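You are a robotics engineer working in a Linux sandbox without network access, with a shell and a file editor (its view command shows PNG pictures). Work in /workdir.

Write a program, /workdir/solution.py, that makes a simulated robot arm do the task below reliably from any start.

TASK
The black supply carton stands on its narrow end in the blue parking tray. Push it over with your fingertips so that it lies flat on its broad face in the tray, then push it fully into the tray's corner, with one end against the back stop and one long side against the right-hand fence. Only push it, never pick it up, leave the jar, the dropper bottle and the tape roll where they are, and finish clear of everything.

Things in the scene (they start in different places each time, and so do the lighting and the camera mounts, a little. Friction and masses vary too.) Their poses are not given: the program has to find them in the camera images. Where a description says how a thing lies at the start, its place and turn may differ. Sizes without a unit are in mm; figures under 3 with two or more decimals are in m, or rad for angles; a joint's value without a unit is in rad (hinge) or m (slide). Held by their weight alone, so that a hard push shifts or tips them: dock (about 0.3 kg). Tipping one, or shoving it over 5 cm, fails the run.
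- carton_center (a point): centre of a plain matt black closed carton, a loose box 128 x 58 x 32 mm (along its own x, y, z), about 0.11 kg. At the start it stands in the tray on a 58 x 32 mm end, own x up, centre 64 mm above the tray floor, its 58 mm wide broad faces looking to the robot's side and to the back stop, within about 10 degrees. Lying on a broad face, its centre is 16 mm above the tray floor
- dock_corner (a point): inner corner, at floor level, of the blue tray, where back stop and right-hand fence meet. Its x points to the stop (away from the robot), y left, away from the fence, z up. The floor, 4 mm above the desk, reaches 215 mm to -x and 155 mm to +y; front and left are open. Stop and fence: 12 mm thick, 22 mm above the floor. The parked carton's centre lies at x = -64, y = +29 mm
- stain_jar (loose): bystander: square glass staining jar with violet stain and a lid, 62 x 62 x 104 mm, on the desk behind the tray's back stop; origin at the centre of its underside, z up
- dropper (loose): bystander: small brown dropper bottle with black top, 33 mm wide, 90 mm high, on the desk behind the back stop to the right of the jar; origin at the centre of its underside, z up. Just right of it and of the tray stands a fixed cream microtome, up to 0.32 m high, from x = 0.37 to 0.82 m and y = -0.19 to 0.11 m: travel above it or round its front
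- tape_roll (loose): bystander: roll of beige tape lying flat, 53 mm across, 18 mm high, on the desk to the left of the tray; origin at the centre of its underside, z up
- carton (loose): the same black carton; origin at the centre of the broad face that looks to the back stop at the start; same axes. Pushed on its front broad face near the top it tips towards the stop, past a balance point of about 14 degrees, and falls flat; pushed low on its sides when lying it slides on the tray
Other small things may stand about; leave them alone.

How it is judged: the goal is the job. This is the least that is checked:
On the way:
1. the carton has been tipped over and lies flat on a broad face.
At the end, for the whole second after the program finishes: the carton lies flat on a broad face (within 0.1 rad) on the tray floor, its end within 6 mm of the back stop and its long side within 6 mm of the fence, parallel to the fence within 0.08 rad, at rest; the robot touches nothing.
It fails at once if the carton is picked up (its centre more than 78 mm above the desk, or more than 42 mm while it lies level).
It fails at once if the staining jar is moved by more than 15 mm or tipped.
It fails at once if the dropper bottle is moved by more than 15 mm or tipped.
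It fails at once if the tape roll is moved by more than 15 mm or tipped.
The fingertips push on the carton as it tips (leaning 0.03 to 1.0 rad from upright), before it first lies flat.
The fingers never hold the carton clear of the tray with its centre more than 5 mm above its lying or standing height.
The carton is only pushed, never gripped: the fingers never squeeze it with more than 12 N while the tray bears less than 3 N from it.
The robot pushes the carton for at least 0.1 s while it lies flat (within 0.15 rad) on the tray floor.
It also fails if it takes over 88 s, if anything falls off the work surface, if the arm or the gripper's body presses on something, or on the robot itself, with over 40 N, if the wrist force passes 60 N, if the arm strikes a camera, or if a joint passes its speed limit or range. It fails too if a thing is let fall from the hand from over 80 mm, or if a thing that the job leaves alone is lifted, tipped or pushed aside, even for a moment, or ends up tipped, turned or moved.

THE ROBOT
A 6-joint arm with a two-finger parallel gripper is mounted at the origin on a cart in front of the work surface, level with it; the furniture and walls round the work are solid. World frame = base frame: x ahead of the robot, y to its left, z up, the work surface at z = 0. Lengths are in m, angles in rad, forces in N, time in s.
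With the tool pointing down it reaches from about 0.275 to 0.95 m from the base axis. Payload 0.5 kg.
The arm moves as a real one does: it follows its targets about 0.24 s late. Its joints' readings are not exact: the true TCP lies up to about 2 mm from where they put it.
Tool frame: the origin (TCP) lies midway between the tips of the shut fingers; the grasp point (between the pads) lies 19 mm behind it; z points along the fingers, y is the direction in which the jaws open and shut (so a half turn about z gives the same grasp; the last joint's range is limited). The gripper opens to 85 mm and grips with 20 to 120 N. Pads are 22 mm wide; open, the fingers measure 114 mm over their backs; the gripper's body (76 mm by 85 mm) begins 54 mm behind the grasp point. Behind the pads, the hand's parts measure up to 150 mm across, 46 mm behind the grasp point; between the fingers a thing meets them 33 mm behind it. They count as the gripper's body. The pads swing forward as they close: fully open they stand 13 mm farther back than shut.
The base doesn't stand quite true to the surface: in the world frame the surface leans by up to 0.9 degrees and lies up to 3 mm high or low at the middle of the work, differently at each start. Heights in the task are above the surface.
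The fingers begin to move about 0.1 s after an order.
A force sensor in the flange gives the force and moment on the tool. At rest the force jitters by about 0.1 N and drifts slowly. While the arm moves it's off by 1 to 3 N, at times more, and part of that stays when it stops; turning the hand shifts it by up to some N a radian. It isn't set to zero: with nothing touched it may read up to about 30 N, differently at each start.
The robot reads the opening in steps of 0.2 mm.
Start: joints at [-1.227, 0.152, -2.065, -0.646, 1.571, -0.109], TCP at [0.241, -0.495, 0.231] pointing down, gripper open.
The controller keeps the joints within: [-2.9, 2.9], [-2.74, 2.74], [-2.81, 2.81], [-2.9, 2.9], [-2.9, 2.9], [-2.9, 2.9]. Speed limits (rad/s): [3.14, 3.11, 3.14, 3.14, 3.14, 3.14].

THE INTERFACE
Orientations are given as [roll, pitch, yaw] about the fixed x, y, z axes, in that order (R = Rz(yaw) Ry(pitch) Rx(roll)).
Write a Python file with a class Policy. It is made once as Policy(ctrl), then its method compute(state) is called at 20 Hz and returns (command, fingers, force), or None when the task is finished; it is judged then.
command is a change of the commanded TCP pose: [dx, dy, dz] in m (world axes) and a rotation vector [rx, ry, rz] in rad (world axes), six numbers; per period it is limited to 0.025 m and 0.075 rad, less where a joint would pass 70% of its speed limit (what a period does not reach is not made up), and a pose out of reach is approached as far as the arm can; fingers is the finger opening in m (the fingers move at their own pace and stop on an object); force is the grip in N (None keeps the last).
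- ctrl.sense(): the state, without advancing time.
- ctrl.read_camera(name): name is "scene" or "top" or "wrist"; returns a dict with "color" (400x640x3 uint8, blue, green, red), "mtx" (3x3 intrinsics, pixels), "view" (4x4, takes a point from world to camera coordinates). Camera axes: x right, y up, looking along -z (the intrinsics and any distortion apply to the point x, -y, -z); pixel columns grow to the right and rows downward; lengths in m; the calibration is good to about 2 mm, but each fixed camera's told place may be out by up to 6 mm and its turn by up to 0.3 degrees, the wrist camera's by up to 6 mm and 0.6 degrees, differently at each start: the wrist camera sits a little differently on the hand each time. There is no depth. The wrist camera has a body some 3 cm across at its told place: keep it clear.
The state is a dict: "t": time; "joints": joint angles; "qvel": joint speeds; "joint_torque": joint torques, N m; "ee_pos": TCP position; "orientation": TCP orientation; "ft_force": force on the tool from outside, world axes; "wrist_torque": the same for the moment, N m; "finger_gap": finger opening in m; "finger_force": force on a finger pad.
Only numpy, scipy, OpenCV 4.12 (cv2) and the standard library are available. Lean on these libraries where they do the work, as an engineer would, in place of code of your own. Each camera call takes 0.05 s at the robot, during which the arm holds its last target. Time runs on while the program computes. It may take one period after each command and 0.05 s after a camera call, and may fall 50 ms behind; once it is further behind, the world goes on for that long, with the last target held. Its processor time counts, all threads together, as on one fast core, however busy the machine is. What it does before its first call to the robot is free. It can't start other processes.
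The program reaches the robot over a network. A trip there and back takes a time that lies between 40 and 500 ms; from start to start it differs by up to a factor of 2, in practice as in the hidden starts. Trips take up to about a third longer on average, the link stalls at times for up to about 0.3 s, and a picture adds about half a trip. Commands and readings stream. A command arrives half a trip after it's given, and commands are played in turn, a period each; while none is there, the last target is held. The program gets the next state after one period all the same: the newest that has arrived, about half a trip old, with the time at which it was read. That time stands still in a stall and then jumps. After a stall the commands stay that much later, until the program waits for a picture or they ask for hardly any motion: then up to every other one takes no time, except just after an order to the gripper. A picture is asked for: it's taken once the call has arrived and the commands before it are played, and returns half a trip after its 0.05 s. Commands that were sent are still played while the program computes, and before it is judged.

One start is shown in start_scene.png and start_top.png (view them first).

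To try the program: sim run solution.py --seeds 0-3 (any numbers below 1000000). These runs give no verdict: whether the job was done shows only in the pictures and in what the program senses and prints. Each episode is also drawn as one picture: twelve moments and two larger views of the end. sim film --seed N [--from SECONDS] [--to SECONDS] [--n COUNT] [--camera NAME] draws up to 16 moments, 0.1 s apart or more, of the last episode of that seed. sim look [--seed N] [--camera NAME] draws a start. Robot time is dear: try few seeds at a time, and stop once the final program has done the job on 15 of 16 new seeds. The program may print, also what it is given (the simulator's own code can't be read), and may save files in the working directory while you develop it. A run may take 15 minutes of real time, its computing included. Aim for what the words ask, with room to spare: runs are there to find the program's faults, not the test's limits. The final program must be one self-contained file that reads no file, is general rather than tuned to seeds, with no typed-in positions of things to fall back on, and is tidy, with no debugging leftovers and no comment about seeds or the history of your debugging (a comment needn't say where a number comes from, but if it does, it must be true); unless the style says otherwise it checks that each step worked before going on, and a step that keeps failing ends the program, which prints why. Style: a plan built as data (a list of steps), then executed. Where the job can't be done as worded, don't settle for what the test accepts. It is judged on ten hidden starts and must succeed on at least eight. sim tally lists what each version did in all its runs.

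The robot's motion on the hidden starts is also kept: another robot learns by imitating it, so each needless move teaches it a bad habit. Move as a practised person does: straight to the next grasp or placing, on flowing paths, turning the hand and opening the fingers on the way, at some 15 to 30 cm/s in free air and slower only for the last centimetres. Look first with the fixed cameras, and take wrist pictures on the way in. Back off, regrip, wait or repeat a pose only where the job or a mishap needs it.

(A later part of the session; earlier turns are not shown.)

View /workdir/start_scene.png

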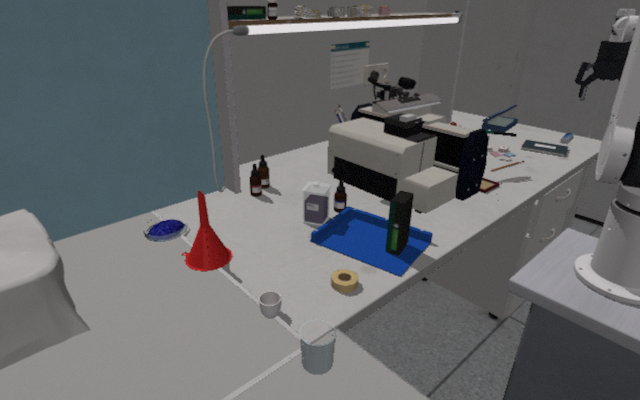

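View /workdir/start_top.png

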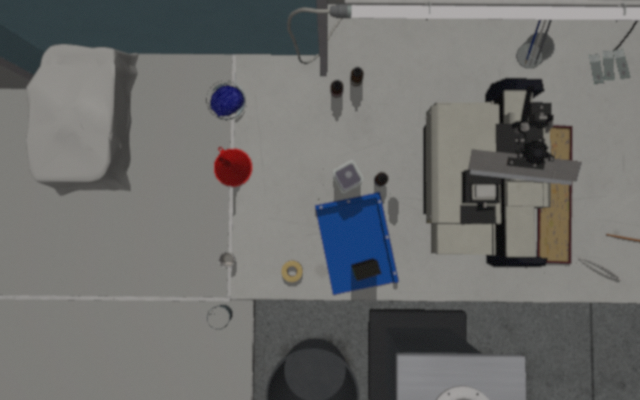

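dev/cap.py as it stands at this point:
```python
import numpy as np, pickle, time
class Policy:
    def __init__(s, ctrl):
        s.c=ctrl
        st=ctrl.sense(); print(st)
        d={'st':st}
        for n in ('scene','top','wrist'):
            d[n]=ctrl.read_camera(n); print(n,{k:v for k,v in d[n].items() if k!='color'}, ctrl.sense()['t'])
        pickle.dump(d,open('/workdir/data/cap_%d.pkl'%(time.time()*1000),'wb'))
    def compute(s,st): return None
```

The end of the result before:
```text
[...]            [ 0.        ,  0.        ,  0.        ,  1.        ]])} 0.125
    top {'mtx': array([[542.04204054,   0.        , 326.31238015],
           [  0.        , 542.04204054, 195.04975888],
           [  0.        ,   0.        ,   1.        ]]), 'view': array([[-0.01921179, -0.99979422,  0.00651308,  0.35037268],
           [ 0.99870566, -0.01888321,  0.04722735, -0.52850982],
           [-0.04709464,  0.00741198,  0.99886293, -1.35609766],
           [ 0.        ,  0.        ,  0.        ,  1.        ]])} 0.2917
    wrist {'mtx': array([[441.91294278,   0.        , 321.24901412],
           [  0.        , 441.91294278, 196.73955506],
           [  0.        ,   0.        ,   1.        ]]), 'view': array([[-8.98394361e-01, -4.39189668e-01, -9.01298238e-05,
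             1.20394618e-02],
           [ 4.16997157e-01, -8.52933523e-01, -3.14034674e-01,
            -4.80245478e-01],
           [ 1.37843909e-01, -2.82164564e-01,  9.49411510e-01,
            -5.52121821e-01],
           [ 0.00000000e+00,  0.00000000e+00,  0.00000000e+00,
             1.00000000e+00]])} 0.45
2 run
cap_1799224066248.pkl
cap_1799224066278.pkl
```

```bash
cd /workdir; sim run dev/cap.py --seeds 2-11 | grep -E "^seed"; ls data pics; cat > dev/mont.py <<'E'
import pickle,glob,cv2,numpy as np
fs=sorted(glob.glob('data/cap_*.pkl'))
D=[pickle.load(open(f,'rb')) for f in fs]
for d in D:
    for n in('scene','top','wrist'):
        V=d[n]['view'];print(n,np.round(-V[:3,:3].T@V[:3,3],3),end=' ')
    print()
for n,(x0,y0) in (('scene',(250,140)),('top',(240,140))):
    t=[cv2.resize(d[n]['color'][y0:y0+180,x0:x0+220],None,fx=2,fy=2,interpolation=cv2.INTER_CUBIC) for d in D]
    cv2.imwrite(f'pics/m_{n}.png',np.vstack([np.hstack(t[i:i+4]) for i in range(0,12,4)]))
E
python3 dev/mont.py
```

View /workdir/pics/m_scene.png

View /workdir/pics/m_top.png

View /workdir/pics/look_3.png

```text
seed 2: ran (2.04 s)
seed 3: ran (1.88 s)
seed 4: ran (1.86 s)
seed 5: ran (2.07 s)
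seed 6: ran (1.92 s)
seed 7: ran (1.98 s)
seed 8: ran (1.84 s)
seed 9: ran (1.97 s)
seed 10: ran (1.84 s)
seed 11: ran (1.84 s)
data:
cap_1799224066248.pkl
cap_1799224066278.pkl
cap_1799224081968.pkl
cap_1799224082058.pkl
cap_1799224082546.pkl
cap_1799224082752.pkl
cap_1799224087513.pkl
cap_1799224088093.pkl
cap_1799224088219.pkl
cap_1799224088763.pkl
cap_1799224092260.pkl
cap_1799224092719.pkl

pics:
look_1.png
look_2.png
look_3.png
look_4.png
look_5.png
look_6.png
scene [-0.08   0.889  0.497] top [0.454 0.348 1.384] wrist [ 0.287 -0.56   0.373] 
scene [-0.058  0.912  0.5  ] top [0.471 0.35  1.377] wrist [ 0.287 -0.56   0.373] 
scene [-0.083  0.902  0.493] top [0.434 0.335 1.396] wrist [ 0.287 -0.56   0.373] 
scene [-0.086  0.887  0.502] top [0.436 0.327 1.404] wrist [ 0.287 -0.56   0.373] 
scene [-0.064  0.916  0.521] top [0.468 0.351 1.377] wrist [ 0.287 -0.56   0.373] 
scene [-0.073  0.914  0.498] top [0.431 0.33  1.402] wrist [ 0.287 -0.56   0.374] 
scene [-0.057  0.919  0.526] top [0.453 0.325 1.407] wrist [ 0.287 -0.56   0.374] 
scene [-0.092  0.913  0.512] top [0.436 0.356 1.395] wrist [ 0.287 -0.56   0.373] 
scene [-0.098  0.894  0.49 ] top [0.445 0.341 1.374] wrist [ 0.287 -0.56   0.374] 
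scene [-0.079  0.928  0.493] top [0.442 0.35  1.401] wrist [ 0.287 -0.56   0.374] 
scene [-0.088  0.911  0.5  ] top [0.457 0.336 1.409] wrist [ 0.287 -0.56   0.373] 
scene [-0.096  0.919  0.501] top [0.423 0.353 1.371] wrist [ 0.287 -0.56   0.373]
```

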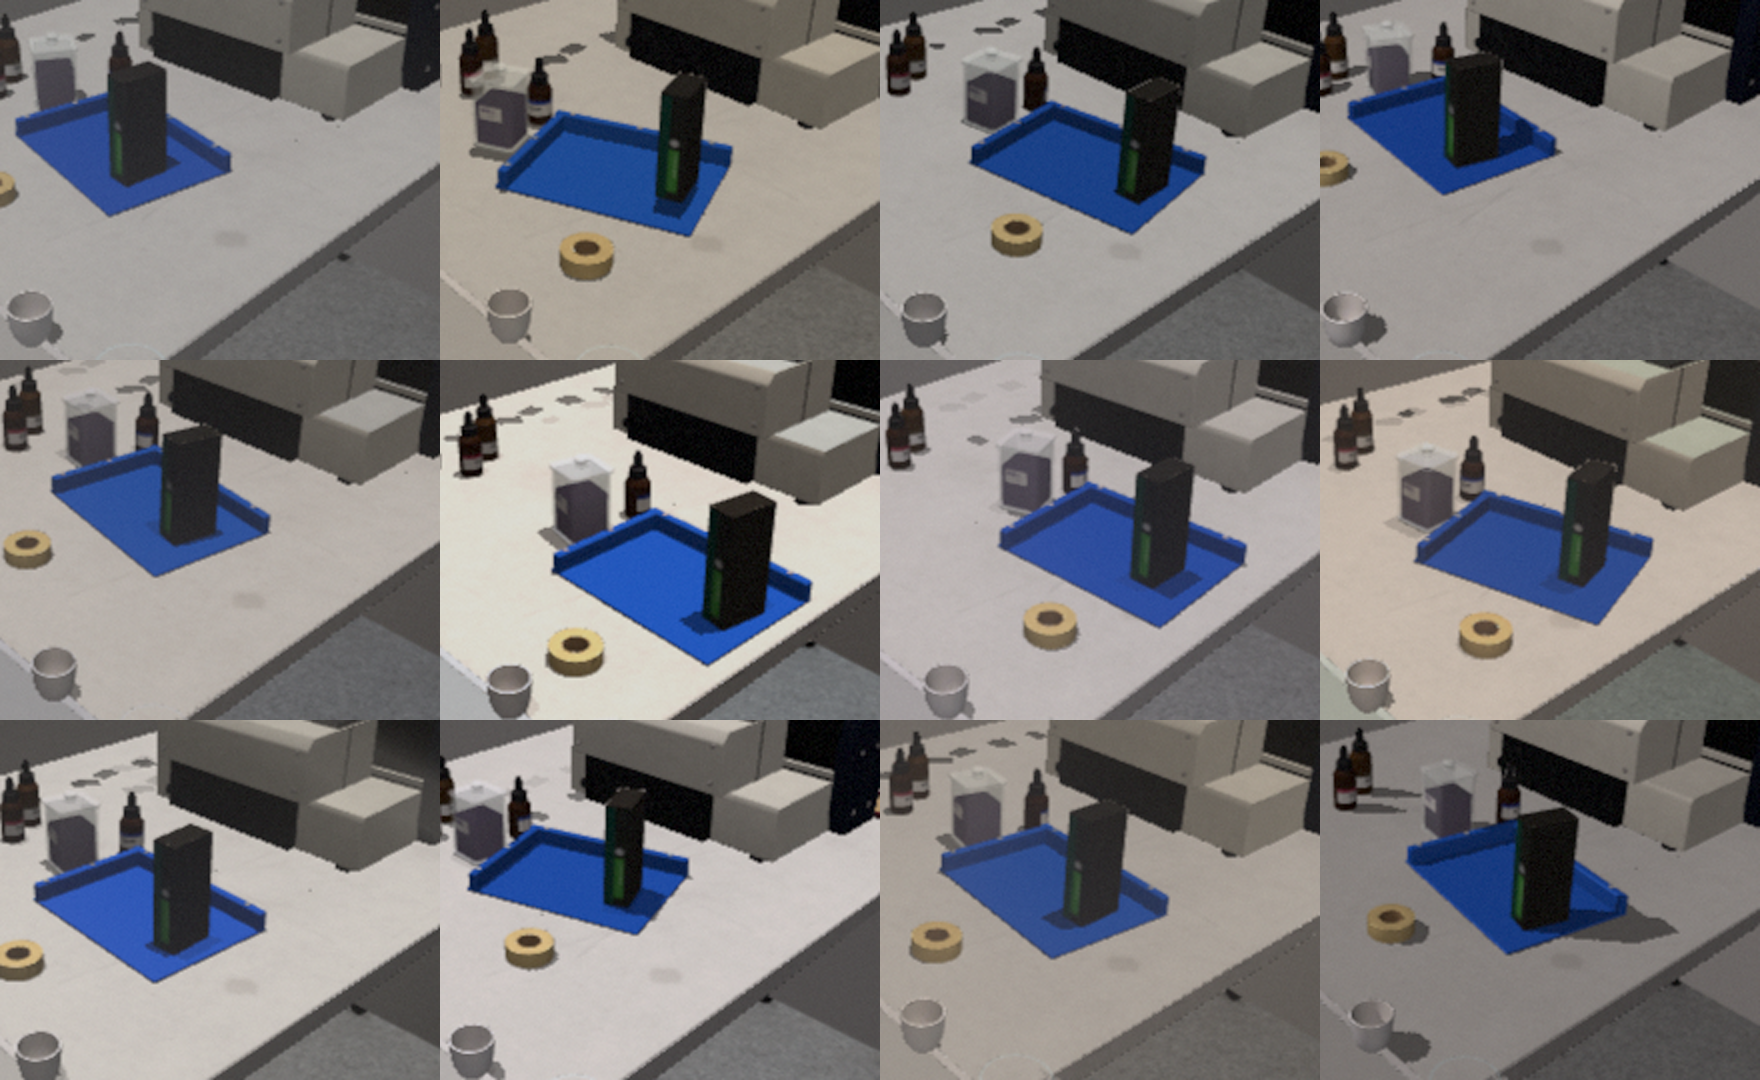

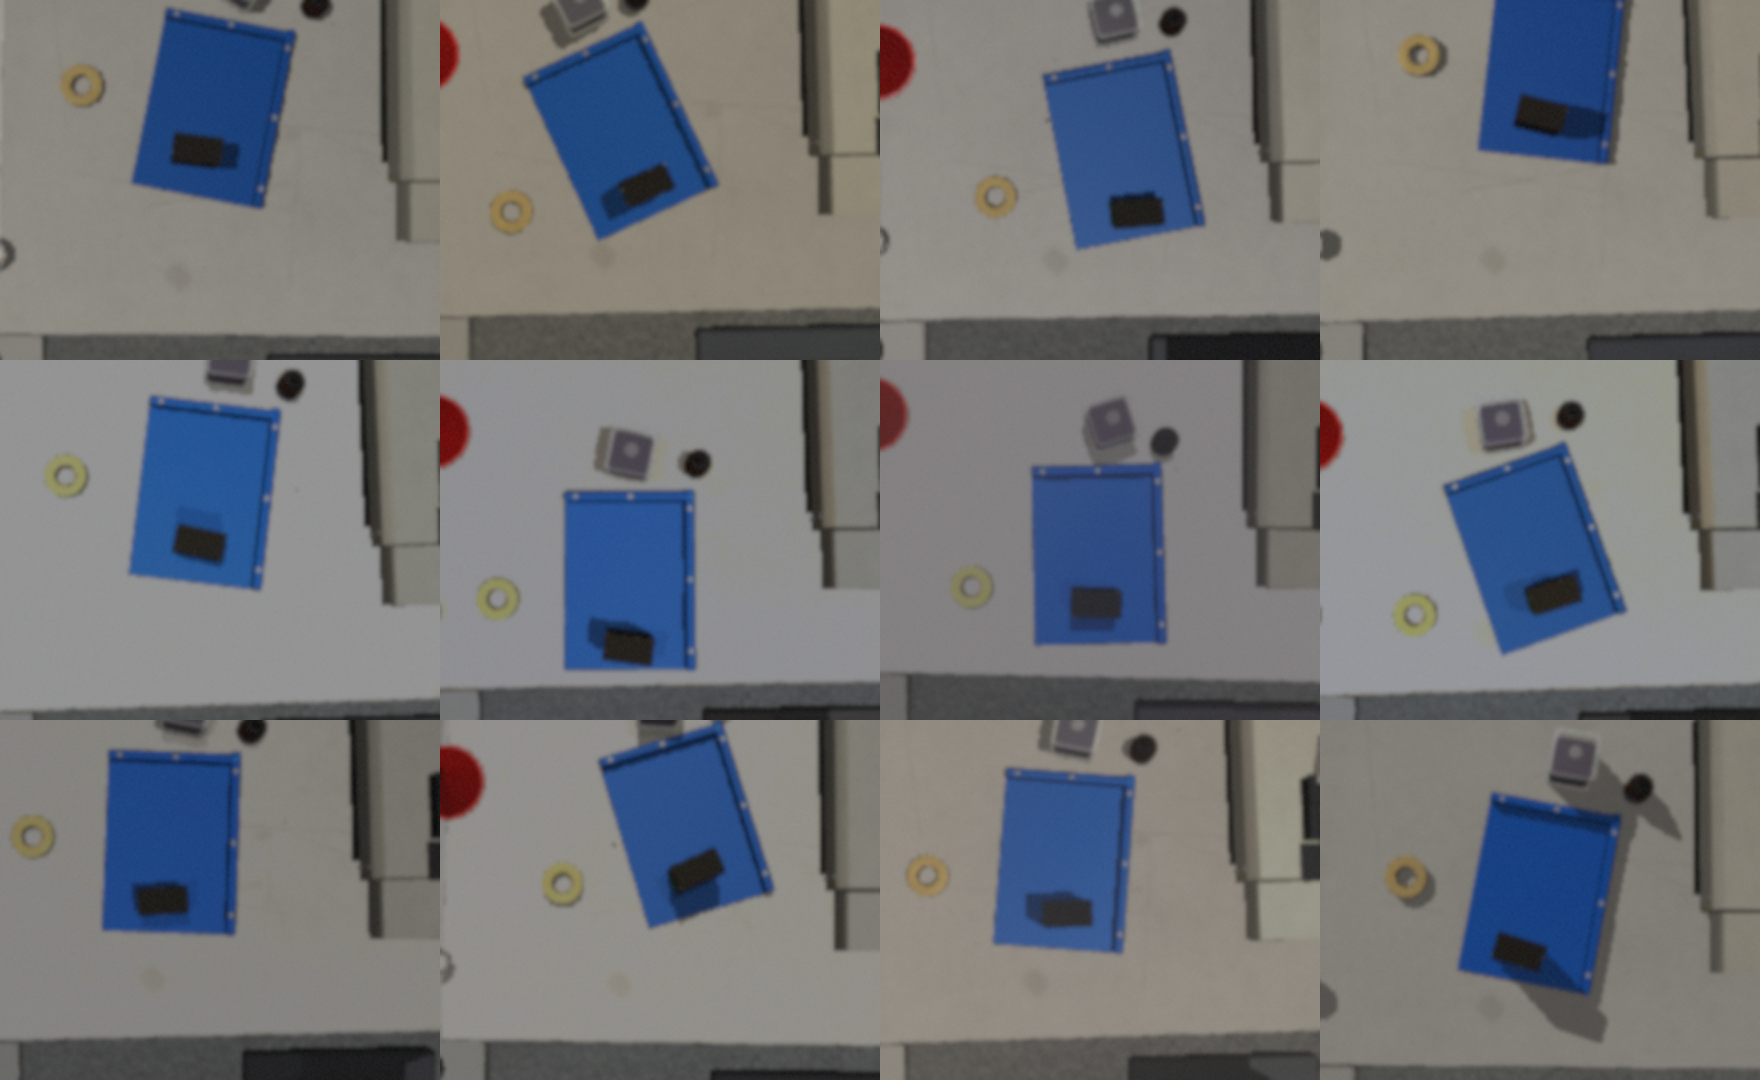

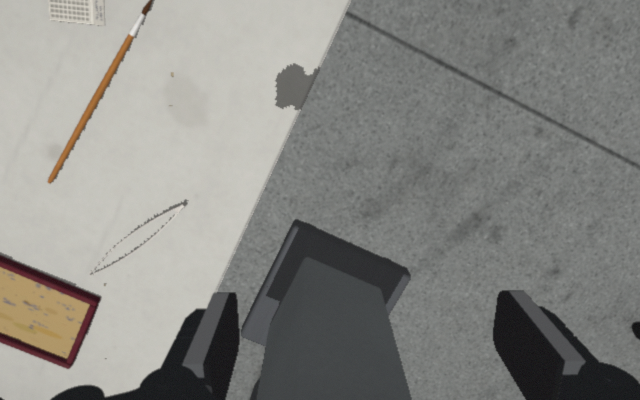

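```bash
cd /workdir; cat > dev/col.py <<'E'
import pickle,glob,cv2,numpy as np
fs=sorted(glob.glob('data/cap_*.pkl'))
D=[pickle.load(open(f,'rb')) for f in fs]
def sc(im):
    f=cv2.GaussianBlur(im.astype(np.float32),(0,0),0.7);return (f[...,0]-f[...,2])/(f[...,0]+f[...,2]+20)
rows=[]
for n,(x0,y0) in (('scene',(250,140)),('top',(240,130))):
    t=[cv2.applyColorMap(np.clip((sc(d[n]['color'])[y0:y0+180,x0:x0+220]+.2)*320,0,255).astype(np.uint8),cv2.COLORMAP_TURBO) for d in D]
    rows+=[np.hstack(t[:6]),np.hstack(t[6:])]
cv2.imwrite('pics/m_sc.png',np.vstack(rows))
t=[d['wrist']['color'][240:] for d in D]
cv2.imwrite('pics/m_w.png',np.vstack([np.hstack(t[i:i+2]) for i in range(0,12,2)]))
from scipy.spatial.transform import Rotation as R
d=D[0];T=np.eye(4);T[:3,:3]=R.from_euler('xyz',d['st']['orientation']).as_matrix();T[:3,3]=d['st']['ee_pos']
print(np.round(np.linalg.inv(d['wrist']['view']@T),4))
E
python3 dev/col.py
```

View /workdir/pics/m_sc.png

View /workdir/pics/m_w.png

```text
[[ 1.900e-03  9.500e-01  3.123e-01  7.960e-02]
 [ 1.000e+00 -1.800e-03 -7.000e-04 -1.320e-02]
 [-1.000e-04  3.123e-01 -9.500e-01 -1.429e-01]
 [ 0.000e+00  0.000e+00  0.000e+00  1.000e+00]]
```

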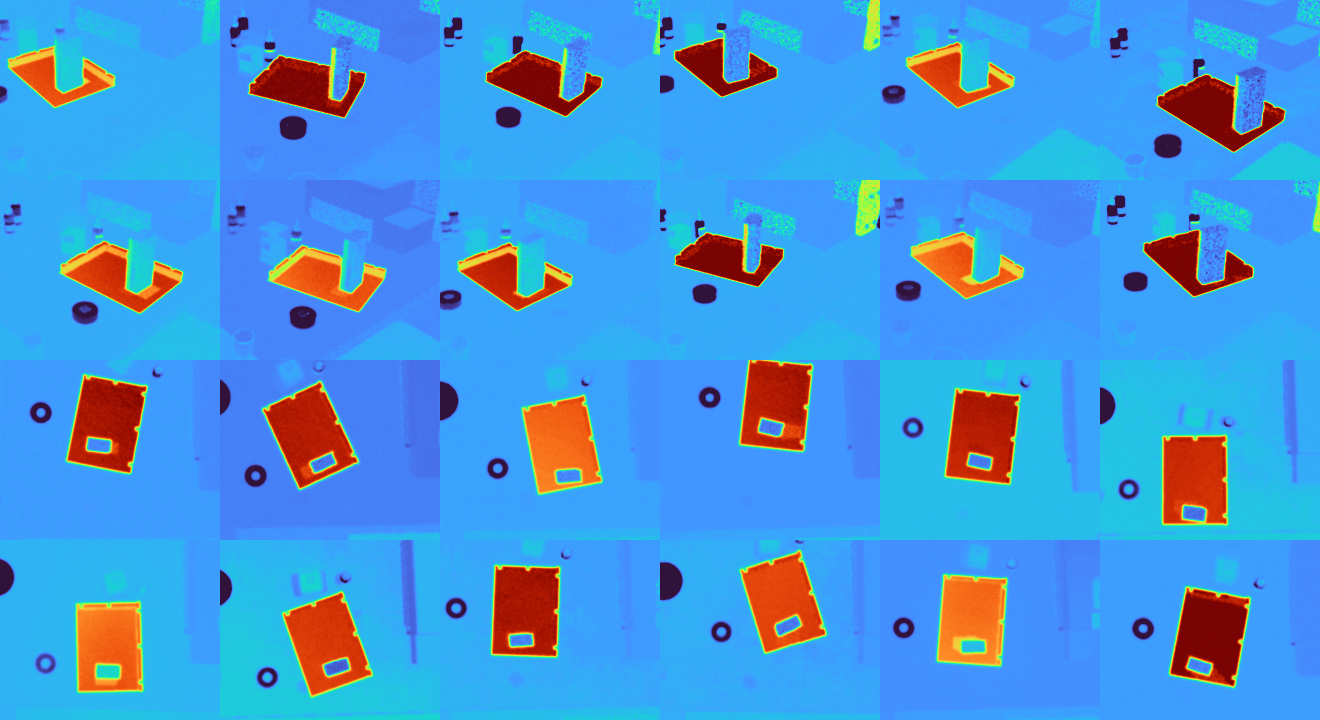

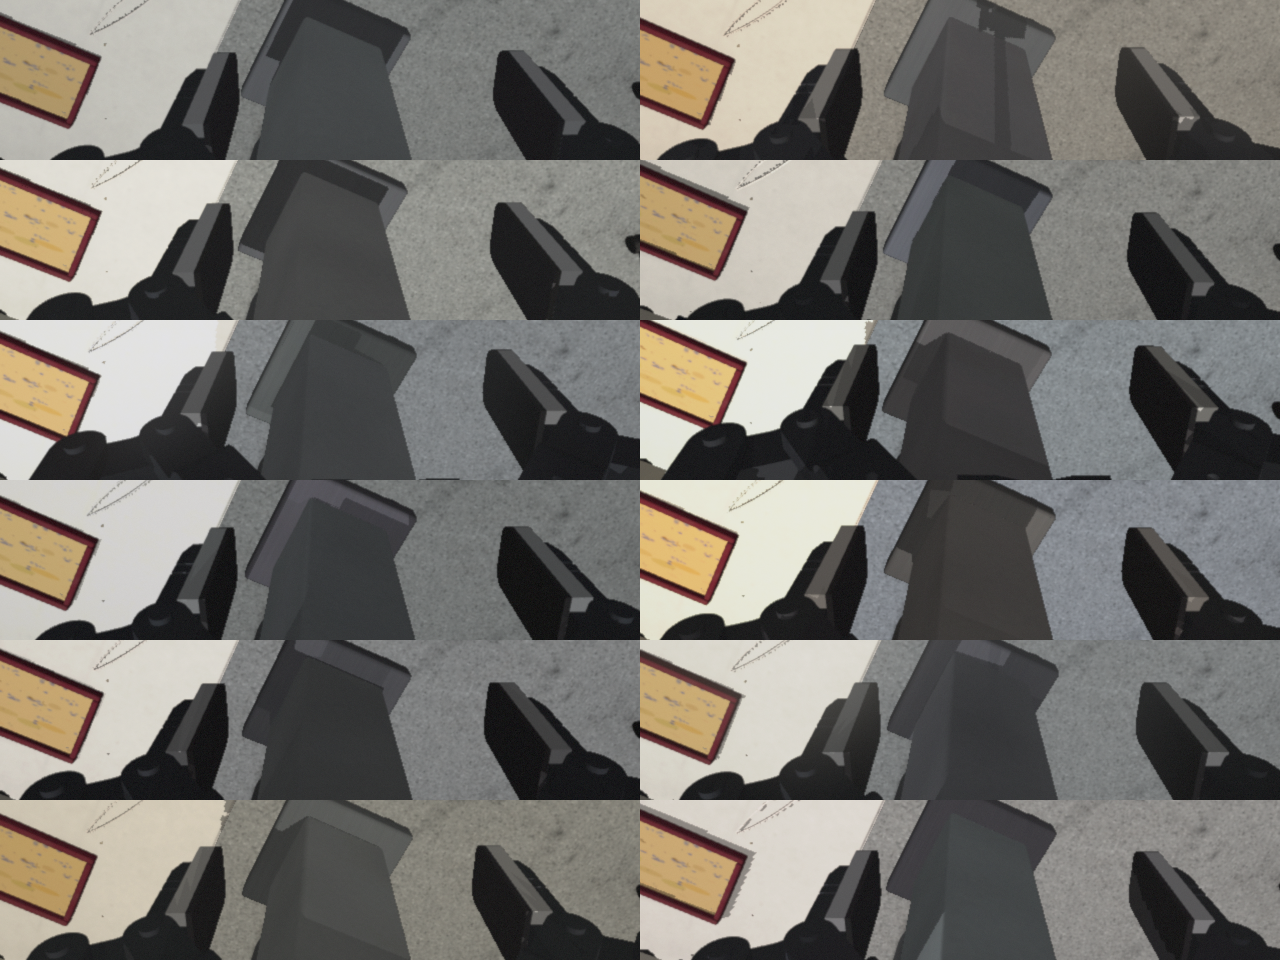

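```bash
cd /workdir; cat > solution.py <<'E'
"""Tip the standing carton over in the blue tray and push it into the tray's corner.

Seeing: tray, carton and finger pads are modelled as boxes, and their outlines are fitted to the
border of the blue area in the pictures. The pads are fitted in the same wrist picture as the tray,
which takes the error of the camera mount out of the pushes.

Moving: the hand points down with the jaws across the tray and the fingers slightly apart. Each
step of PLAN is one flowing stroke, followed by a look that checks it and aims the next.
"""
import itertools
from dataclasses import dataclass
from typing import Callable, NamedTuple

import cv2
import numpy as np
from scipy.optimize import least_squares
from scipy.spatial.transform import Rotation

cv2.setNumThreads(1)

# Sizes, in m.
CARTON_LENGTH, CARTON_WIDTH, CARTON_THICKNESS = 0.128, 0.058, 0.032
TRAY_LENGTH, TRAY_WIDTH, FLOOR, WALL, WALL_HEIGHT = 0.215, 0.155, 0.004, 0.012, 0.022
PAD_HALF_WIDTH, PAD_THICKNESS, PAD_LENGTH = 0.011, 0.007, 0.037
FINGER_BACK = 0.012         # pad's inner face to where the finger's back meets the lying carton
MICROTOME_FRONT, MICROTOME_RIGHT, MICROTOME_LEFT = 0.37, -0.19, 0.11

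# Strokes, in m, rad and s.
OPENING, GRIP = 0.026, 20.0
TIP_HEIGHT = 0.110          # of the fingertips above the tray floor, like the other heights
PUSH_HEIGHT = 0.012
LOOK_HEIGHT = 0.125
TIP_STROKE = 0.045          # carries the carton well past its balance point
SEAT = 0.001                # a push goes this far beyond the expected touch at the wall
FAST, NEAR, TIP, SLIDE, SEATING = 0.30, 0.16, 0.07, 0.06, 0.025
ACCELERATION, TURN_RATE, PERIOD = 0.7, 1.0, 0.05

# Checks.
GAP_OK, SKEW_OK = 0.003, 0.04
FORCE_LIMIT = 20.0
MAX_TRIES = 3

BLUE = 0.22                 # (blue - red) / (blue + red) above which a pixel is the tray's
MATCH_OK = 0.6              # share of an outline that must lie on the picture's edges


class Failure(Exception):
    """The job cannot go on; the message says why."""


# ---------------------------------------------------------------------------------- geometry

def rigid(position=(0, 0, 0), rotvec=(0, 0, 0)):
    pose = np.eye(4)
    pose[:3, :3] = cv2.Rodrigues(np.array(rotvec, float))[0]
    pose[:3, 3] = position
    return pose


def planar(x, y, yaw):
    return rigid((x, y, 0), (0, 0, yaw))


def apply(pose, points):
    return np.asarray(points) @ pose[:3, :3].T + pose[:3, 3]


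def heading(pose):
    return np.arctan2(pose[1, 0], pose[0, 0])


def hand_pose(state):
    return rigid(state["ee_pos"], Rotation.from_euler("xyz", state["orientation"]).as_rotvec())


class Box:
    """A box along the axes of the frame "tray", "carton" or "hand"."""

    def __init__(self, frame, corner, opposite, spacing=None):
        """Its edges are sampled every `spacing`; without one, the box only hides things."""
        self.frame, self.exact = frame, spacing is not None
        self.low, self.high = np.minimum(corner, opposite), np.maximum(corner, opposite)
        if self.exact:
            self.points, self.tangents = self._sample_edges(spacing)

    def _sample_edges(self, spacing):
        points, tangents = [], []
        size = self.high - self.low
        for axis, sides in itertools.product(range(3), itertools.product((0, 1), repeat=2)):
            count = int(size[axis] / spacing)
            share = np.tile(np.insert(np.array(sides, float), axis, 0), (count, 1))
            share[:, axis] = (np.arange(count) + 0.5) / max(count, 1)
            points.append(self.low + share * size)
            tangents.append(np.tile(np.eye(3)[axis], (count, 1)))
        return np.vstack(points), np.vstack(tangents)

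    def depth(self, from_camera, rays):
        """Depth at which each camera ray enters the box, or infinity."""
        with np.errstate(divide="ignore", invalid="ignore"):
            inverse = 1 / (from_camera[:3, :3] @ rays.T)
            to_low = (self.low - from_camera[:3, 3])[:, None] * inverse
            to_high = (self.high - from_camera[:3, 3])[:, None] * inverse
        enter = np.minimum(to_low, to_high).max(axis=0)
        leave = np.maximum(to_low, to_high).min(axis=0)
        return np.where((enter < leave) & (enter > 0), enter, np.inf)


TRAY_BOXES = [
    Box("tray", (-TRAY_LENGTH, -WALL, -FLOOR), (WALL, TRAY_WIDTH, 0), 0.007),
    Box("tray", (0, -WALL, -FLOOR), (WALL, TRAY_WIDTH, WALL_HEIGHT), 0.007),
    Box("tray", (-TRAY_LENGTH, -WALL, -FLOOR), (WALL, 0, WALL_HEIGHT), 0.007),
]
# The carton's frame lies on the tray floor under its centre, x the way it falls, z up.
STANDING = Box("carton", (-CARTON_THICKNESS / 2, -CARTON_WIDTH / 2, 0),
               (CARTON_THICKNESS / 2, CARTON_WIDTH / 2, CARTON_LENGTH), 0.004)
LYING = Box("carton", (-CARTON_LENGTH / 2, -CARTON_WIDTH / 2, 0),
            (CARTON_LENGTH / 2, CARTON_WIDTH / 2, CARTON_THICKNESS), 0.005)


def hand_boxes(gap):
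    """The two pads, and generous covers for the fingers' backs and the linkage."""
    boxes = [Box("hand", (-0.022, -0.08, -0.10), (0.022, 0.08, -0.033))]
    for side in (-1, 1):
        inner, outer = side * gap / 2, side * (gap / 2 + PAD_THICKNESS)
        boxes.append(Box("hand", (-PAD_HALF_WIDTH, inner, -PAD_LENGTH),
                         (PAD_HALF_WIDTH, outer, 0), 0.001))
        boxes.append(Box("hand", (-0.010, outer, -PAD_LENGTH),
                         (0.009, outer + side * 0.012, -0.002)))
    return boxes


# ------------------------------------------------------------------------------------ seeing

class View:
    """One picture, with the camera's told pose (x right, y down, z ahead)."""

    def __init__(self, picture, hand_to_camera=None, gap=None):
        self.matrix = np.array(picture["mtx"], float)
        self.from_world = np.diag([1.0, -1, -1, 1]) @ picture["view"]
        self.hand_to_camera = hand_to_camera
        self.boxes = [] if hand_to_camera is None else hand_boxes(gap)
        blue, _, red = cv2.split(cv2.GaussianBlur(picture["color"].astype(np.float32), (0, 0), 0.6))
        self.contrast = blue - red
        self.blueness = self.contrast / (blue + red + 20)

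    def project(self, points):
        return points[:, :2] / points[:, 2:] * np.diag(self.matrix)[:2] + self.matrix[:2, 2]

    def rays(self, pixels):
        return np.c_[(pixels - self.matrix[:2, 2]) / np.diag(self.matrix)[:2], np.ones(len(pixels))]

    def contains(self, pixels):
        return np.all((pixels > 3) & (pixels < np.array(self.blueness.shape[::-1]) - 4), axis=1)

    def edge_offsets(self, pixels, normals, reach):
        """Distance along each normal to the nearest place where the blue ends, or NaN."""
        steps = np.arange(-reach - 3, reach + 3.1, 0.5)
        grid = (pixels[:, None] + steps[:, None] * normals[:, None]).astype(np.float32)
        blueness, contrast = (cv2.remap(image, grid, None, cv2.INTER_LINEAR,
                                        borderMode=cv2.BORDER_REPLICATE)
                              for image in (self.blueness, self.contrast))
        ends = (blueness[:, :-1] > BLUE) & (blueness[:, 1:] <= BLUE)
        distance = np.where(ends, np.abs(steps[:-1]), np.inf)
        # The ratio ignores shadows; the plain difference places the edge without bias.
        window = np.clip(distance.argmin(axis=1)[:, None] + np.arange(-4, 5), 0, len(steps) - 2)
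        drop = np.take_along_axis(-np.diff(contrast), window, axis=1).clip(1e-3) ** 2
        offsets = (drop * (steps[window] + 0.25)).sum(axis=1) / drop.sum(axis=1)
        return np.where(distance.min(axis=1) <= reach, offsets, np.nan)


@dataclass
class Scene:
    tray: np.ndarray        # pose of the tray's corner in the world
    carton: np.ndarray      # pose of the carton in the tray
    stance: Box

    def _floor_corners(self):
        return apply(self.carton, self.stance.high * [[1, 1, 0], [1, -1, 0], [-1, 1, 0], [-1, -1, 0]])

    @property
    def stop_gap(self):
        return -self._floor_corners()[:, 0].max()

    @property
    def fence_gap(self):
        """At the end of the long side that is farther from the fence."""
        return np.sort(self._floor_corners()[:, 1])[1]

    def __str__(self):
        return (f"carton {'lying' if self.stance is LYING else 'standing'}, "
                f"{self.stop_gap * 1000:.1f} mm from the stop, "
                f"{self.fence_gap * 1000:.1f} mm from the fence, "
                f"skew {heading(self.carton):.3f} rad")


class Fit:
    """Least-squares fit of the boxes' outlines to the border of the blue in some views.

    Unknowns: the tray's pose (6), the carton's place in the tray (3), and for each view the error
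    of its camera's pose (6) and the amount by which the blue bleeds over its border (1).
    """

    TRAY_SPREAD = [0.05, 0.05, 0.003, 0.008, 0.008, 0.3]
    CARTON_SPREAD = [0.05, 0.05, 0.3]
    VIEW_SPREAD = [0.003] * 3 + [0.003] * 3 + [0.5]

    def __init__(self, views, tray):
        self.views, self.stance = views, None
        self.spread = np.r_[self.TRAY_SPREAD, self.CARTON_SPREAD, self.VIEW_SPREAD * len(views)]
        self.prior = np.zeros(len(self.spread))
        self.prior[:6] = *tray[:2, 3], FLOOR, 0, 0, heading(tray)
        self.values = self.prior.copy()

    @staticmethod
    def _tray(values):
        return rigid(values[:3], (*values[3:5], 0)) @ planar(0, 0, values[5])

    def _frames(self, values, index):
        """Each frame's pose in the camera of one view, and that view's bleed."""
        view, own = self.views[index], values[9 + 7 * index:16 + 7 * index]
        error = rigid(own[:3], own[3:6])
        tray = error @ view.from_world @ self._tray(values)
        frames = {"tray": tray, "carton": tray @ planar(*values[6:9])}
        if view.hand_to_camera is not None:
            frames["hand"] = error @ view.hand_to_camera
        return frames, own[6]

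    @staticmethod
    def _seen(view, boxes, frames, pixels):
        """Where the model shows the tray, and where it shows an inexact part of the hand."""
        rays = view.rays(pixels)
        inverses = {name: np.linalg.inv(pose) for name, pose in frames.items()}
        depths = np.array([box.depth(inverses[box.frame], rays) for box in boxes])
        nearest, hit = depths.argmin(axis=0), np.isfinite(depths.min(axis=0))
        return (hit & np.array([box.frame == "tray" for box in boxes])[nearest],
                hit & np.array([not box.exact for box in boxes])[nearest])

    def _matches(self, index, reach):
        """Per frame: its points on the blue's outline, their normals, their edges in the picture."""
        view = self.views[index]
        frames, _ = self._frames(self.values, index)
        boxes = TRAY_BOXES + view.boxes + ([self.stance] if self.stance else [])
        for name, pose in frames.items():
            own = [box for box in boxes if box.frame == name and box.exact]
            if not own:
                continue
            points = np.vstack([box.points for box in own])
            tangents = np.vstack([box.tangents for box in own])
            pixels = view.project(apply(pose, points))
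            along = view.project(apply(pose, points + 1e-4 * tangents)) - pixels
            normals = along[:, ::-1] * (1, -1) / np.linalg.norm(along, axis=1, keepdims=True)
            blue_ahead, hidden_ahead = self._seen(view, boxes, frames, pixels + 0.05 * normals)
            blue_behind, hidden_behind = self._seen(view, boxes, frames, pixels - 0.05 * normals)
            keep = (blue_ahead != blue_behind) & ~hidden_ahead & ~hidden_behind & view.contains(pixels)
            if keep.any():
                normals = np.where(blue_ahead[:, None], -normals, normals)[keep]
                offsets = view.edge_offsets(pixels[keep], normals, reach)
                yield name, points[keep], normals, pixels[keep] + offsets[:, None] * normals

    def _misses(self, values, matches):
        for index, view in enumerate(self.views):
            frames, bleed = self._frames(values, index)
            for name, points, normals, edges in matches[index]:
                pixels = view.project(apply(frames[name], points))
                yield name, np.einsum("ij,ij->i", pixels - edges, normals) + bleed

    def refine(self, reaches):
        """Match and solve once for each search distance, in pixels."""
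        for reach in reaches:
            matches = [list(self._matches(i, reach)) for i in range(len(self.views))]

            def misses(values):
                return np.concatenate([[]] + [miss for _, miss in self._misses(values, matches)])

            found = np.isfinite(misses(self.values))
            scale = reach / 4

            def residuals(values):
                miss = misses(values)[found] / scale
                return np.r_[miss / (1 + miss ** 2) ** 0.25, (values - self.prior) / self.spread]

            self.values = least_squares(residuals, self.values, x_scale=self.spread, max_nfev=4).x

    def agreement(self, frame):
        """Share of a frame's visible outline that lies on an edge of the pictures."""
        matches = [list(self._matches(i, 3)) for i in range(len(self.views))]
        misses = np.concatenate([[]] + [miss for name, miss in self._misses(self.values, matches)
                                        if name == frame])
        return np.mean(np.abs(misses) < 1.5) if len(misses) >= 10 else 0.0

    def place_carton(self, stance):
        """Start the carton where its top face best covers what hides the tray in the first view."""
        view, cell = self.views[0], 0.003
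        frames, _ = self._frames(self.values, 0)
        xs, ys = np.meshgrid(np.arange(-TRAY_LENGTH - 0.04, 0.03, cell),
                             np.arange(-0.03, TRAY_WIDTH + 0.03, cell))
        plane = np.c_[xs.ravel(), ys.ravel(), np.full(xs.size, stance.high[2])]
        pixels = view.project(apply(frames["tray"], plane))
        expected = self._seen(view, TRAY_BOXES + view.boxes, frames, pixels)[0] & view.contains(pixels)
        grid = pixels.reshape(*xs.shape, 2).astype(np.float32)
        blue = cv2.remap(view.blueness, grid, None, cv2.INTER_LINEAR) > BLUE
        evidence = np.where(blue, -1, expected.reshape(xs.shape)).astype(np.float32)
        half = int(np.hypot(*stance.high[:2]) / cell) + 1
        offsets = np.stack(np.meshgrid(*[np.arange(-half, half + 1) * cell] * 2), axis=-1)
        candidates = []
        for yaw in np.radians(np.arange(-45, 46, 3)):
            margin = stance.high[:2] - np.abs(offsets @ planar(0, 0, yaw)[:2, :2])
            face = np.clip(margin / cell + 0.5, 0, 1).prod(axis=-1)
            score = cv2.filter2D(evidence, -1, face, borderType=cv2.BORDER_CONSTANT)
            candidates.append((score.max(), *plane[score.argmax(), :2], yaw))
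        self.stance = stance
        self.prior[6:9] = self.values[6:9] = max(candidates)[1:]

    def scene(self):
        return Scene(self._tray(self.values), planar(*self.values[6:9]), self.stance)


def rough_tray(view):
    """Pose of the blue patch in the top view whose size is nearest to the tray's."""
    contours, _ = cv2.findContours((view.blueness > BLUE).astype(np.uint8),
                                   cv2.RETR_EXTERNAL, cv2.CHAIN_APPROX_SIMPLE)
    camera = np.linalg.inv(view.from_world)
    size = np.array([TRAY_LENGTH, TRAY_WIDTH]) + WALL
    candidates = []
    for contour in (c for c in contours if cv2.contourArea(c) > 500):
        rays = view.rays(contour[:, 0]) @ camera[:3, :3].T
        outline = camera[:2, 3] + rays[:, :2] * (FLOOR - camera[2, 3]) / rays[:, 2:]
        centre, sides, degrees = cv2.minAreaRect(outline.astype(np.float32))
        long_axis = degrees if sides[0] > sides[1] else degrees + 90
        yaw = np.radians((long_axis + 90) % 180 - 90)
        candidates.append((np.abs(np.sort(sides)[::-1] - size).max(), *centre, yaw))
    if not candidates or min(candidates)[0] > 0.04:
        return None
    return planar(*min(candidates)[1:]) @ planar(size[0] / 2 - WALL, WALL - size[1] / 2, 0)


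def locate(views, tray, reaches, stances):
    """The scene in the views, with the first stance that fits; None if the model does not fit."""
    fit = Fit(views, tray)
    fit.refine(reaches)
    for stance in stances:
        fit.place_carton(stance)
        fit.refine((8, 4, 3))
        frames = ["tray", "carton"] + (["hand"] if views[0].boxes else [])
        if all(fit.agreement(frame) >= MATCH_OK for frame in frames):
            return fit.scene()
    return None


# ------------------------------------------------------------------------------------ moving

class Waypoint(NamedTuple):
    position: np.ndarray    # of the TCP, in the world
    speed: float            # on the way to it
    blend: float = 0.0      # distance before and after it over which the corner is rounded


class Route(NamedTuple):
    waypoints: list
    yaw: float              # of the hand, reached on the way


def timed_path(start, waypoints):
    """Positions, one per period, along the waypoints with rounded corners, from rest to rest."""
    corners = [start] + [point.position for point in waypoints]
    knots, limits = [start], [0.0]
    for index, (corner, speed, blend) in enumerate(waypoints):
        before = corners[index] - corner
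        after = corners[min(index + 2, len(waypoints))] - corner
        enter, leave = (corner + leg * min(0.5, blend / (np.linalg.norm(leg) + 1e-9))
                        for leg in (before, after))
        share = np.linspace(0, 1, 41)[1:, None]
        knots.extend(knots[-1] + share * (enter - knots[-1]))
        knots.extend((1 - share) ** 2 * enter + 2 * share * (1 - share) * corner + share ** 2 * leave)
        following = waypoints[min(index + 1, len(waypoints) - 1)].speed
        limits.extend(np.r_[np.full(len(share), speed), np.linspace(speed, following, len(share))])
    knots, limits = np.array(knots), np.array(limits)
    distinct = np.r_[True, np.linalg.norm(np.diff(knots, axis=0), axis=1) > 1e-7]
    knots, speeds = knots[distinct], limits[distinct]
    if len(knots) < 3:
        return knots[-1:]

    legs = np.diff(knots, axis=0)
    lengths = np.linalg.norm(legs, axis=1)
    bends = np.linalg.norm(np.diff(legs / lengths[:, None], axis=0), axis=1)
    radii = (lengths[:-1] + lengths[1:]) / 2 / (bends + 1e-9)
    speeds[1:-1] = np.minimum(speeds[1:-1], np.sqrt(ACCELERATION * radii))
    speeds[-1] = 0
    gain = 2 * ACCELERATION * np.r_[0, np.cumsum(lengths)]
    speeding = np.minimum.accumulate(speeds ** 2 - gain) + gain
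    braking = np.minimum.accumulate((speeds ** 2 + gain)[::-1])[::-1] - gain
    speeds = np.sqrt(np.minimum(speeding, braking).clip(0))
    times = np.r_[0, np.cumsum(2 * lengths / (speeds[:-1] + speeds[1:]))]
    ticks = np.arange(PERIOD, times[-1] + PERIOD, PERIOD)
    return np.column_stack([np.interp(ticks, times, axis) for axis in knots.T])


def waypoints_in(frame, *rows):
    return [Waypoint(apply(frame, position), *rest) for position, *rest in rows]


def tip_route(scene, hand):
    """Round the microtome to the carton's front face, through it near the top, on to a look."""
    carton = scene.tray @ scene.carton
    touch = -CARTON_THICKNESS / 2 - PAD_HALF_WIDTH
    if hand[1] < MICROTOME_RIGHT:
        lane = MICROTOME_FRONT - 0.06
        lead_in = waypoints_in(np.eye(4),
                               ((lane, MICROTOME_RIGHT + 0.05, 0.25), FAST, 0.15),
                               ((lane, MICROTOME_LEFT, 0.24), FAST, 0.10))
    else:
        above = CARTON_LENGTH + 0.04
        lead_in = [Waypoint(np.r_[hand[:2], carton[2, 3] + above], NEAR, 0.02),
                   Waypoint(apply(carton, (touch - 0.045, 0, above)), NEAR, 0.02)]
    stroke = waypoints_in(carton,
                          ((touch - 0.045, 0, TIP_HEIGHT), FAST, 0.04),
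                          ((touch - 0.008, 0, TIP_HEIGHT), NEAR),
                          ((touch + TIP_STROKE, 0, TIP_HEIGHT + 0.004), TIP, 0.01),
                          ((touch + TIP_STROKE + 0.05, 0.05, LOOK_HEIGHT), NEAR))
    return Route(lead_in + stroke, heading(carton))


def fence_route(scene, hand):
    """Down beside the carton's left side, and across with the back of the right finger."""
    reach = OPENING / 2 + FINGER_BACK
    x, y = scene.carton[:2, 3]
    touch = y + reach + CARTON_WIDTH / 2 / np.cos(heading(scene.carton))
    seated = CARTON_WIDTH + reach - SEAT
    rows = []
    if apply(np.linalg.inv(scene.tray), hand)[2] > CARTON_THICKNESS:
        rows += [((x, touch + 0.022, 0.07), FAST, 0.03),
                 ((x, touch + 0.022, PUSH_HEIGHT), NEAR, 0.014),
                 ((x, touch + 0.005, PUSH_HEIGHT), NEAR)]
    if touch > seated + 0.008:
        rows += [((x, seated + 0.008, PUSH_HEIGHT), SLIDE)]
    rows += [((x, seated, PUSH_HEIGHT), SEATING)]
    return Route(waypoints_in(scene.tray, *rows), heading(scene.tray))


def stop_route(scene, hand):
    """Round the carton's near corner, along the fence to the stop, then up and away."""
    here = apply(np.linalg.inv(scene.tray), hand)
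    touch = scene.carton[0, 3] - CARTON_LENGTH / 2 - PAD_HALF_WIDTH
    seated = -CARTON_LENGTH - PAD_HALF_WIDTH + SEAT
    lane = CARTON_WIDTH / 2 + 0.004
    behind = touch - 0.02
    rows = [((here[0] - 0.015, here[1] + 0.012, PUSH_HEIGHT + 0.004), NEAR, 0.01),
            ((behind, here[1] + 0.012, PUSH_HEIGHT + 0.004), NEAR, 0.03),
            ((behind, lane, PUSH_HEIGHT), NEAR, 0.014),
            ((touch - 0.004, lane, PUSH_HEIGHT), NEAR)]
    if touch < seated - 0.008:
        rows += [((seated - 0.008, lane, PUSH_HEIGHT), SLIDE)]
    rows += [((seated, lane, PUSH_HEIGHT), SEATING)]
    return Route(waypoints_in(scene.tray, *rows), heading(scene.tray))


def clear_route(scene, hand):
    x, y, z = apply(np.linalg.inv(scene.tray), hand)
    return Route(waypoints_in(scene.tray, ((x - 0.012, y, z + 0.012), NEAR, 0.012),
                              ((x - 0.012, y + 0.02, LOOK_HEIGHT), FAST)), heading(scene.tray))


# -------------------------------------------------------------------------------------- plan

def lies_flat(scene):
    return scene.stance is LYING


def at_fence(scene):
    return scene.fence_gap < GAP_OK and abs(heading(scene.carton)) < SKEW_OK


def at_stop(scene):
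    return scene.stop_gap < GAP_OK


class Step(NamedTuple):
    name: str
    routes: tuple           # functions of the scene and the hand's position, played in turn
    done: Callable          # what the look after them must show


PLAN = [
    Step("tip the carton over", (tip_route,), lies_flat),
    Step("push it to the fence", (fence_route,), at_fence),
    Step("push it to the stop and lift clear", (stop_route, clear_route), at_stop),
]


class Policy:
    def __init__(self, ctrl):
        self.ctrl = ctrl
        self.state = ctrl.sense()
        self.target = hand_pose(self.state)
        self.hand_to_camera = View(ctrl.read_camera("wrist")).from_world @ self.target
        self.commands = self.run()

    def compute(self, state):
        self.state = state
        try:
            return next(self.commands, None)
        except Failure as reason:
            print(f"Stopped: {reason}")
            return None

    def run(self):
        """Play the plan; when a look shows a step undone, go on from that step."""
        scene = self.survey()
        tries = [0] * len(PLAN)
        index = 0
        while index < len(PLAN):
            step = PLAN[index]
            tries[index] += 1
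            if tries[index] > MAX_TRIES:
                raise Failure(f"could not {step.name} in {MAX_TRIES} tries: {scene}")
            for route in step.routes:
                yield from self.follow(route(scene, self.target[:3, 3]))
            scene = self.look(scene)
            print(f"{step.name}: {scene}")
            index = next((i for i in range(index + 1) if not PLAN[i].done(scene)), index + 1)

    def survey(self):
        """Find the tray and the standing carton with the fixed cameras."""
        for _ in range(MAX_TRIES):
            views = [View(self.ctrl.read_camera(name)) for name in ("top", "scene")]
            tray = rough_tray(views[0])
            scene = None if tray is None else locate(views, tray, (10, 4), [STANDING])
            if scene:
                return scene
        raise Failure("the fixed cameras do not show the carton standing in the tray")

    def look(self, last):
        """Measure tray and carton against the fingertips with the wrist camera."""
        for _ in range(MAX_TRIES):
            view = View(self.ctrl.read_camera("wrist"), self.hand_to_camera, self.state["finger_gap"])
            scene = locate([view], last.tray, (40, 20, 8), [LYING, STANDING])
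            if scene:
                return scene
        raise Failure("the wrist camera does not show the carton lying or standing in the tray")

    def follow(self, route):
        """Commands along a route, turning the hand on the way, then until the arm has caught up."""
        path = timed_path(self.target[:3, 3], route.waypoints)
        facing = Rotation.from_euler("xyz", (np.pi, 0, route.yaw))
        turn = (facing * Rotation.from_matrix(self.target[:3, :3]).inv()).as_rotvec()
        turning = max(0.6 * len(path), 1.5 * np.linalg.norm(turn) / (TURN_RATE * PERIOD))
        share = np.minimum(np.arange(len(path) + 1) / min(turning, len(path)), 1)
        for position, part in zip(path, np.diff(share ** 2 * (3 - 2 * share))):
            yield self.command(position - self.target[:3, 3], part * turn)
        for _ in range(6):
            yield self.command(np.zeros(3), np.zeros(3))

    def command(self, shift, rotvec):
        self.target = rigid(self.target[:3, 3] + shift, rotvec) @ rigid(
            rotvec=Rotation.from_matrix(self.target[:3, :3]).as_rotvec())
        return np.r_[shift, rotvec], OPENING, GRIP
E
cat > dev/off.py <<'E'
import sys;sys.path.insert(0,'.')
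import pickle,glob,time,numpy as np,cv2
import solution as S
def overlay(fit,i,img,z=1):
    im=cv2.resize(img,None,fx=z,fy=z,interpolation=cv2.INTER_CUBIC)
    v=fit.views[i];fr,_=fit._frames(fit.values,i)
    for n,p,nr,e in fit._matches(i,3):
        px=v.project(S.apply(fr[n],p));ok=np.abs(((px-e)*nr).sum(1))<1.5
        for q,o in zip(px,ok): cv2.circle(im,tuple(int(round(a)) for a in (q+.5)*z-.5),1,(0,255,0) if o else (0,0,255),-1)
    return im
if __name__=='__main__':
  for f in sorted(glob.glob('data/cap_*.pkl')):
    d=pickle.load(open(f,'rb'));t=time.process_time()
    vs=[S.View(d[n]) for n in('top','scene')]
    tr=S.rough_tray(vs[0]);fit=S.Fit(vs,tr);fit.refine((10,4));fit.place_carton(S.STANDING);fit.refine((8,4,3))
    a=[fit.agreement(n) for n in('tray','carton')]
    np.set_printoptions(precision=1,suppress=True,linewidth=200)
    v=fit.values
    print('%.2fs'%(time.process_time()-t),'%.2f %.2f'%tuple(a),v[:3]*1e3,np.degrees(v[3:6]),v[6:8]*1e3,'%.1f'%np.degrees(v[8]),S.apply(fit.scene().tray,[*v[6:8],0])*1e3,v[9:15]*1e3,v[15].round(2),v[16:22]*1e3,v[22].round(2))
E
OMP_NUM_THREADS=1 python3 dev/off.py
```

```text
0.11s 0.98 0.82 [661.8 209.1  -3.6] [  0.2  -0.1 -10.9] [-162.2   81.9] 7.3 [518.1 320.3  -3.4] [-4.1  1.1  9.  -0.4 -3.1  1.2] 0.14 [ 2.8 -2.7  2.1 -1.2  0.8  1. ] -0.21
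0.11s 0.98 0.61 [642.7 295.   -4.6] [ 0.5  0.6 24.1] [-180.1   74.8] 8.6 [447.8 289.6  -2.7] [-5.8  4.3  6.4 -5.5 -5.2  2.9] -0.1 [ 1.8 -1.4  7.  -3.  -1.8 -0.3] 0.12
0.12s 0.98 0.84 [619.6 197.3  -5. ] [ 0.2 -0.9 10.5] [-180.6   73.9] -8.3 [428.6 237.3  -7.8] [-3.1  3.5  7.4 -4.3 -2.   2.1] 0.07 [ 0.6 -0.7  4.3 -0.7 -3.2  2.1] 0.16
0.12s 0.98 0.87 [703.  174.8  -8.1] [ 0.2 -0.5 -8. ] [-167.5   81.2] -6.6 [548.5 278.7  -9.2] [-3.4  2.9  9.4 -2.4 -3.4  1. ] 0.23 [ 1.3  0.4  4.6 -4.2 -0.3  0.7] 0.07
0.12s 0.98 0.86 [645.  203.9  -3.3] [-0.3  0.3 -8.4] [-167.6   72.6] -2.8 [489.7 300.1  -2.9] [-3.   4.   9.4 -4.3 -2.8  2. ] -0.01 [ 0.1 -4.3  2.7  1.7 -1.3 -1.6] -0.24
0.12s 0.98 0.87 [531.  239.8  -7.2] [ 0.5  0.1 -0.7] [-183.1   75.1] -6.4 [348.8 317.1  -6.1] [-5.3  4.6 10.1 -6.4 -4.4  3.1] 0.13 [ 1.8 -2.1  6.  -0.9 -3.   1.9] 0.28
0.12s 0.97 0.98 [556.  202.5  -1.1] [0.2 0.3 2.8] [-159.7   79.6] -3.9 [392.6 274.2   0. ] [-3.1  3.8  5.6 -4.3 -2.2  0.8] 0.11 [-0.1 -2.8  3.8 -0.5 -1.5  0.5] 0.07
0.12s 0.98 0.96 [589.5 241.1  -3.4] [ 0.2  0.1 18. ] [-161.5   72.4] -3.9 [413.6 260.2  -3.1] [-2.6  3.7  8.6 -4.4 -2.5  1.8] 0.1 [ 0.2 -3.1  2.7  1.2 -2.  -0. ] 0.03
0.12s 0.98 0.87 [632.7 240.2  -2.8] [ 0.6 -0.4 -2.9] [-175.4   81.7] 6.7 [461.7 330.7  -3.2] [-3.1  1.2  4.6 -2.1 -2.9  0. ] -0.13 [ 1.7  0.7  3.2 -1.9  0.3  2.5] -0.14
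0.12s 0.98 0.79 [689.7 222.4  -5. ] [ 0.   0.3 17.6] [-165.7   81.9] 11.0 [507.  250.5  -4.2] [-4.3 -0.2  9.4 -0.7 -3.   3.2] 0.03 [ 3.8 -1.3  2.  -2.  -0.3  0.4] -0.03
0.11s 0.98 0.95 [611.9 223.3  -1.5] [ 0.5  0.2 -5.8] [-168.5   63.5] 6.7 [450.7 303.6  -0.2] [-1.9  2.   5.8 -2.8 -3.5  0.6] -0.06 [ 0.5 -1.5  1.9  0.4 -0.1 -0.2] -0.22
0.12s 0.99 0.92 [591.3 191.7  -6.9] [  0.1  -0.6 -10.3] [-179.4   83.8] -4.3 [429.8 306.1  -8.3] [-1.7  6.3  9.2 -3.9 -4.4 -0.9] 0.19 [-2.2 -1.4  4.9 -0.9 -0.1 -1.5] 0.07
```

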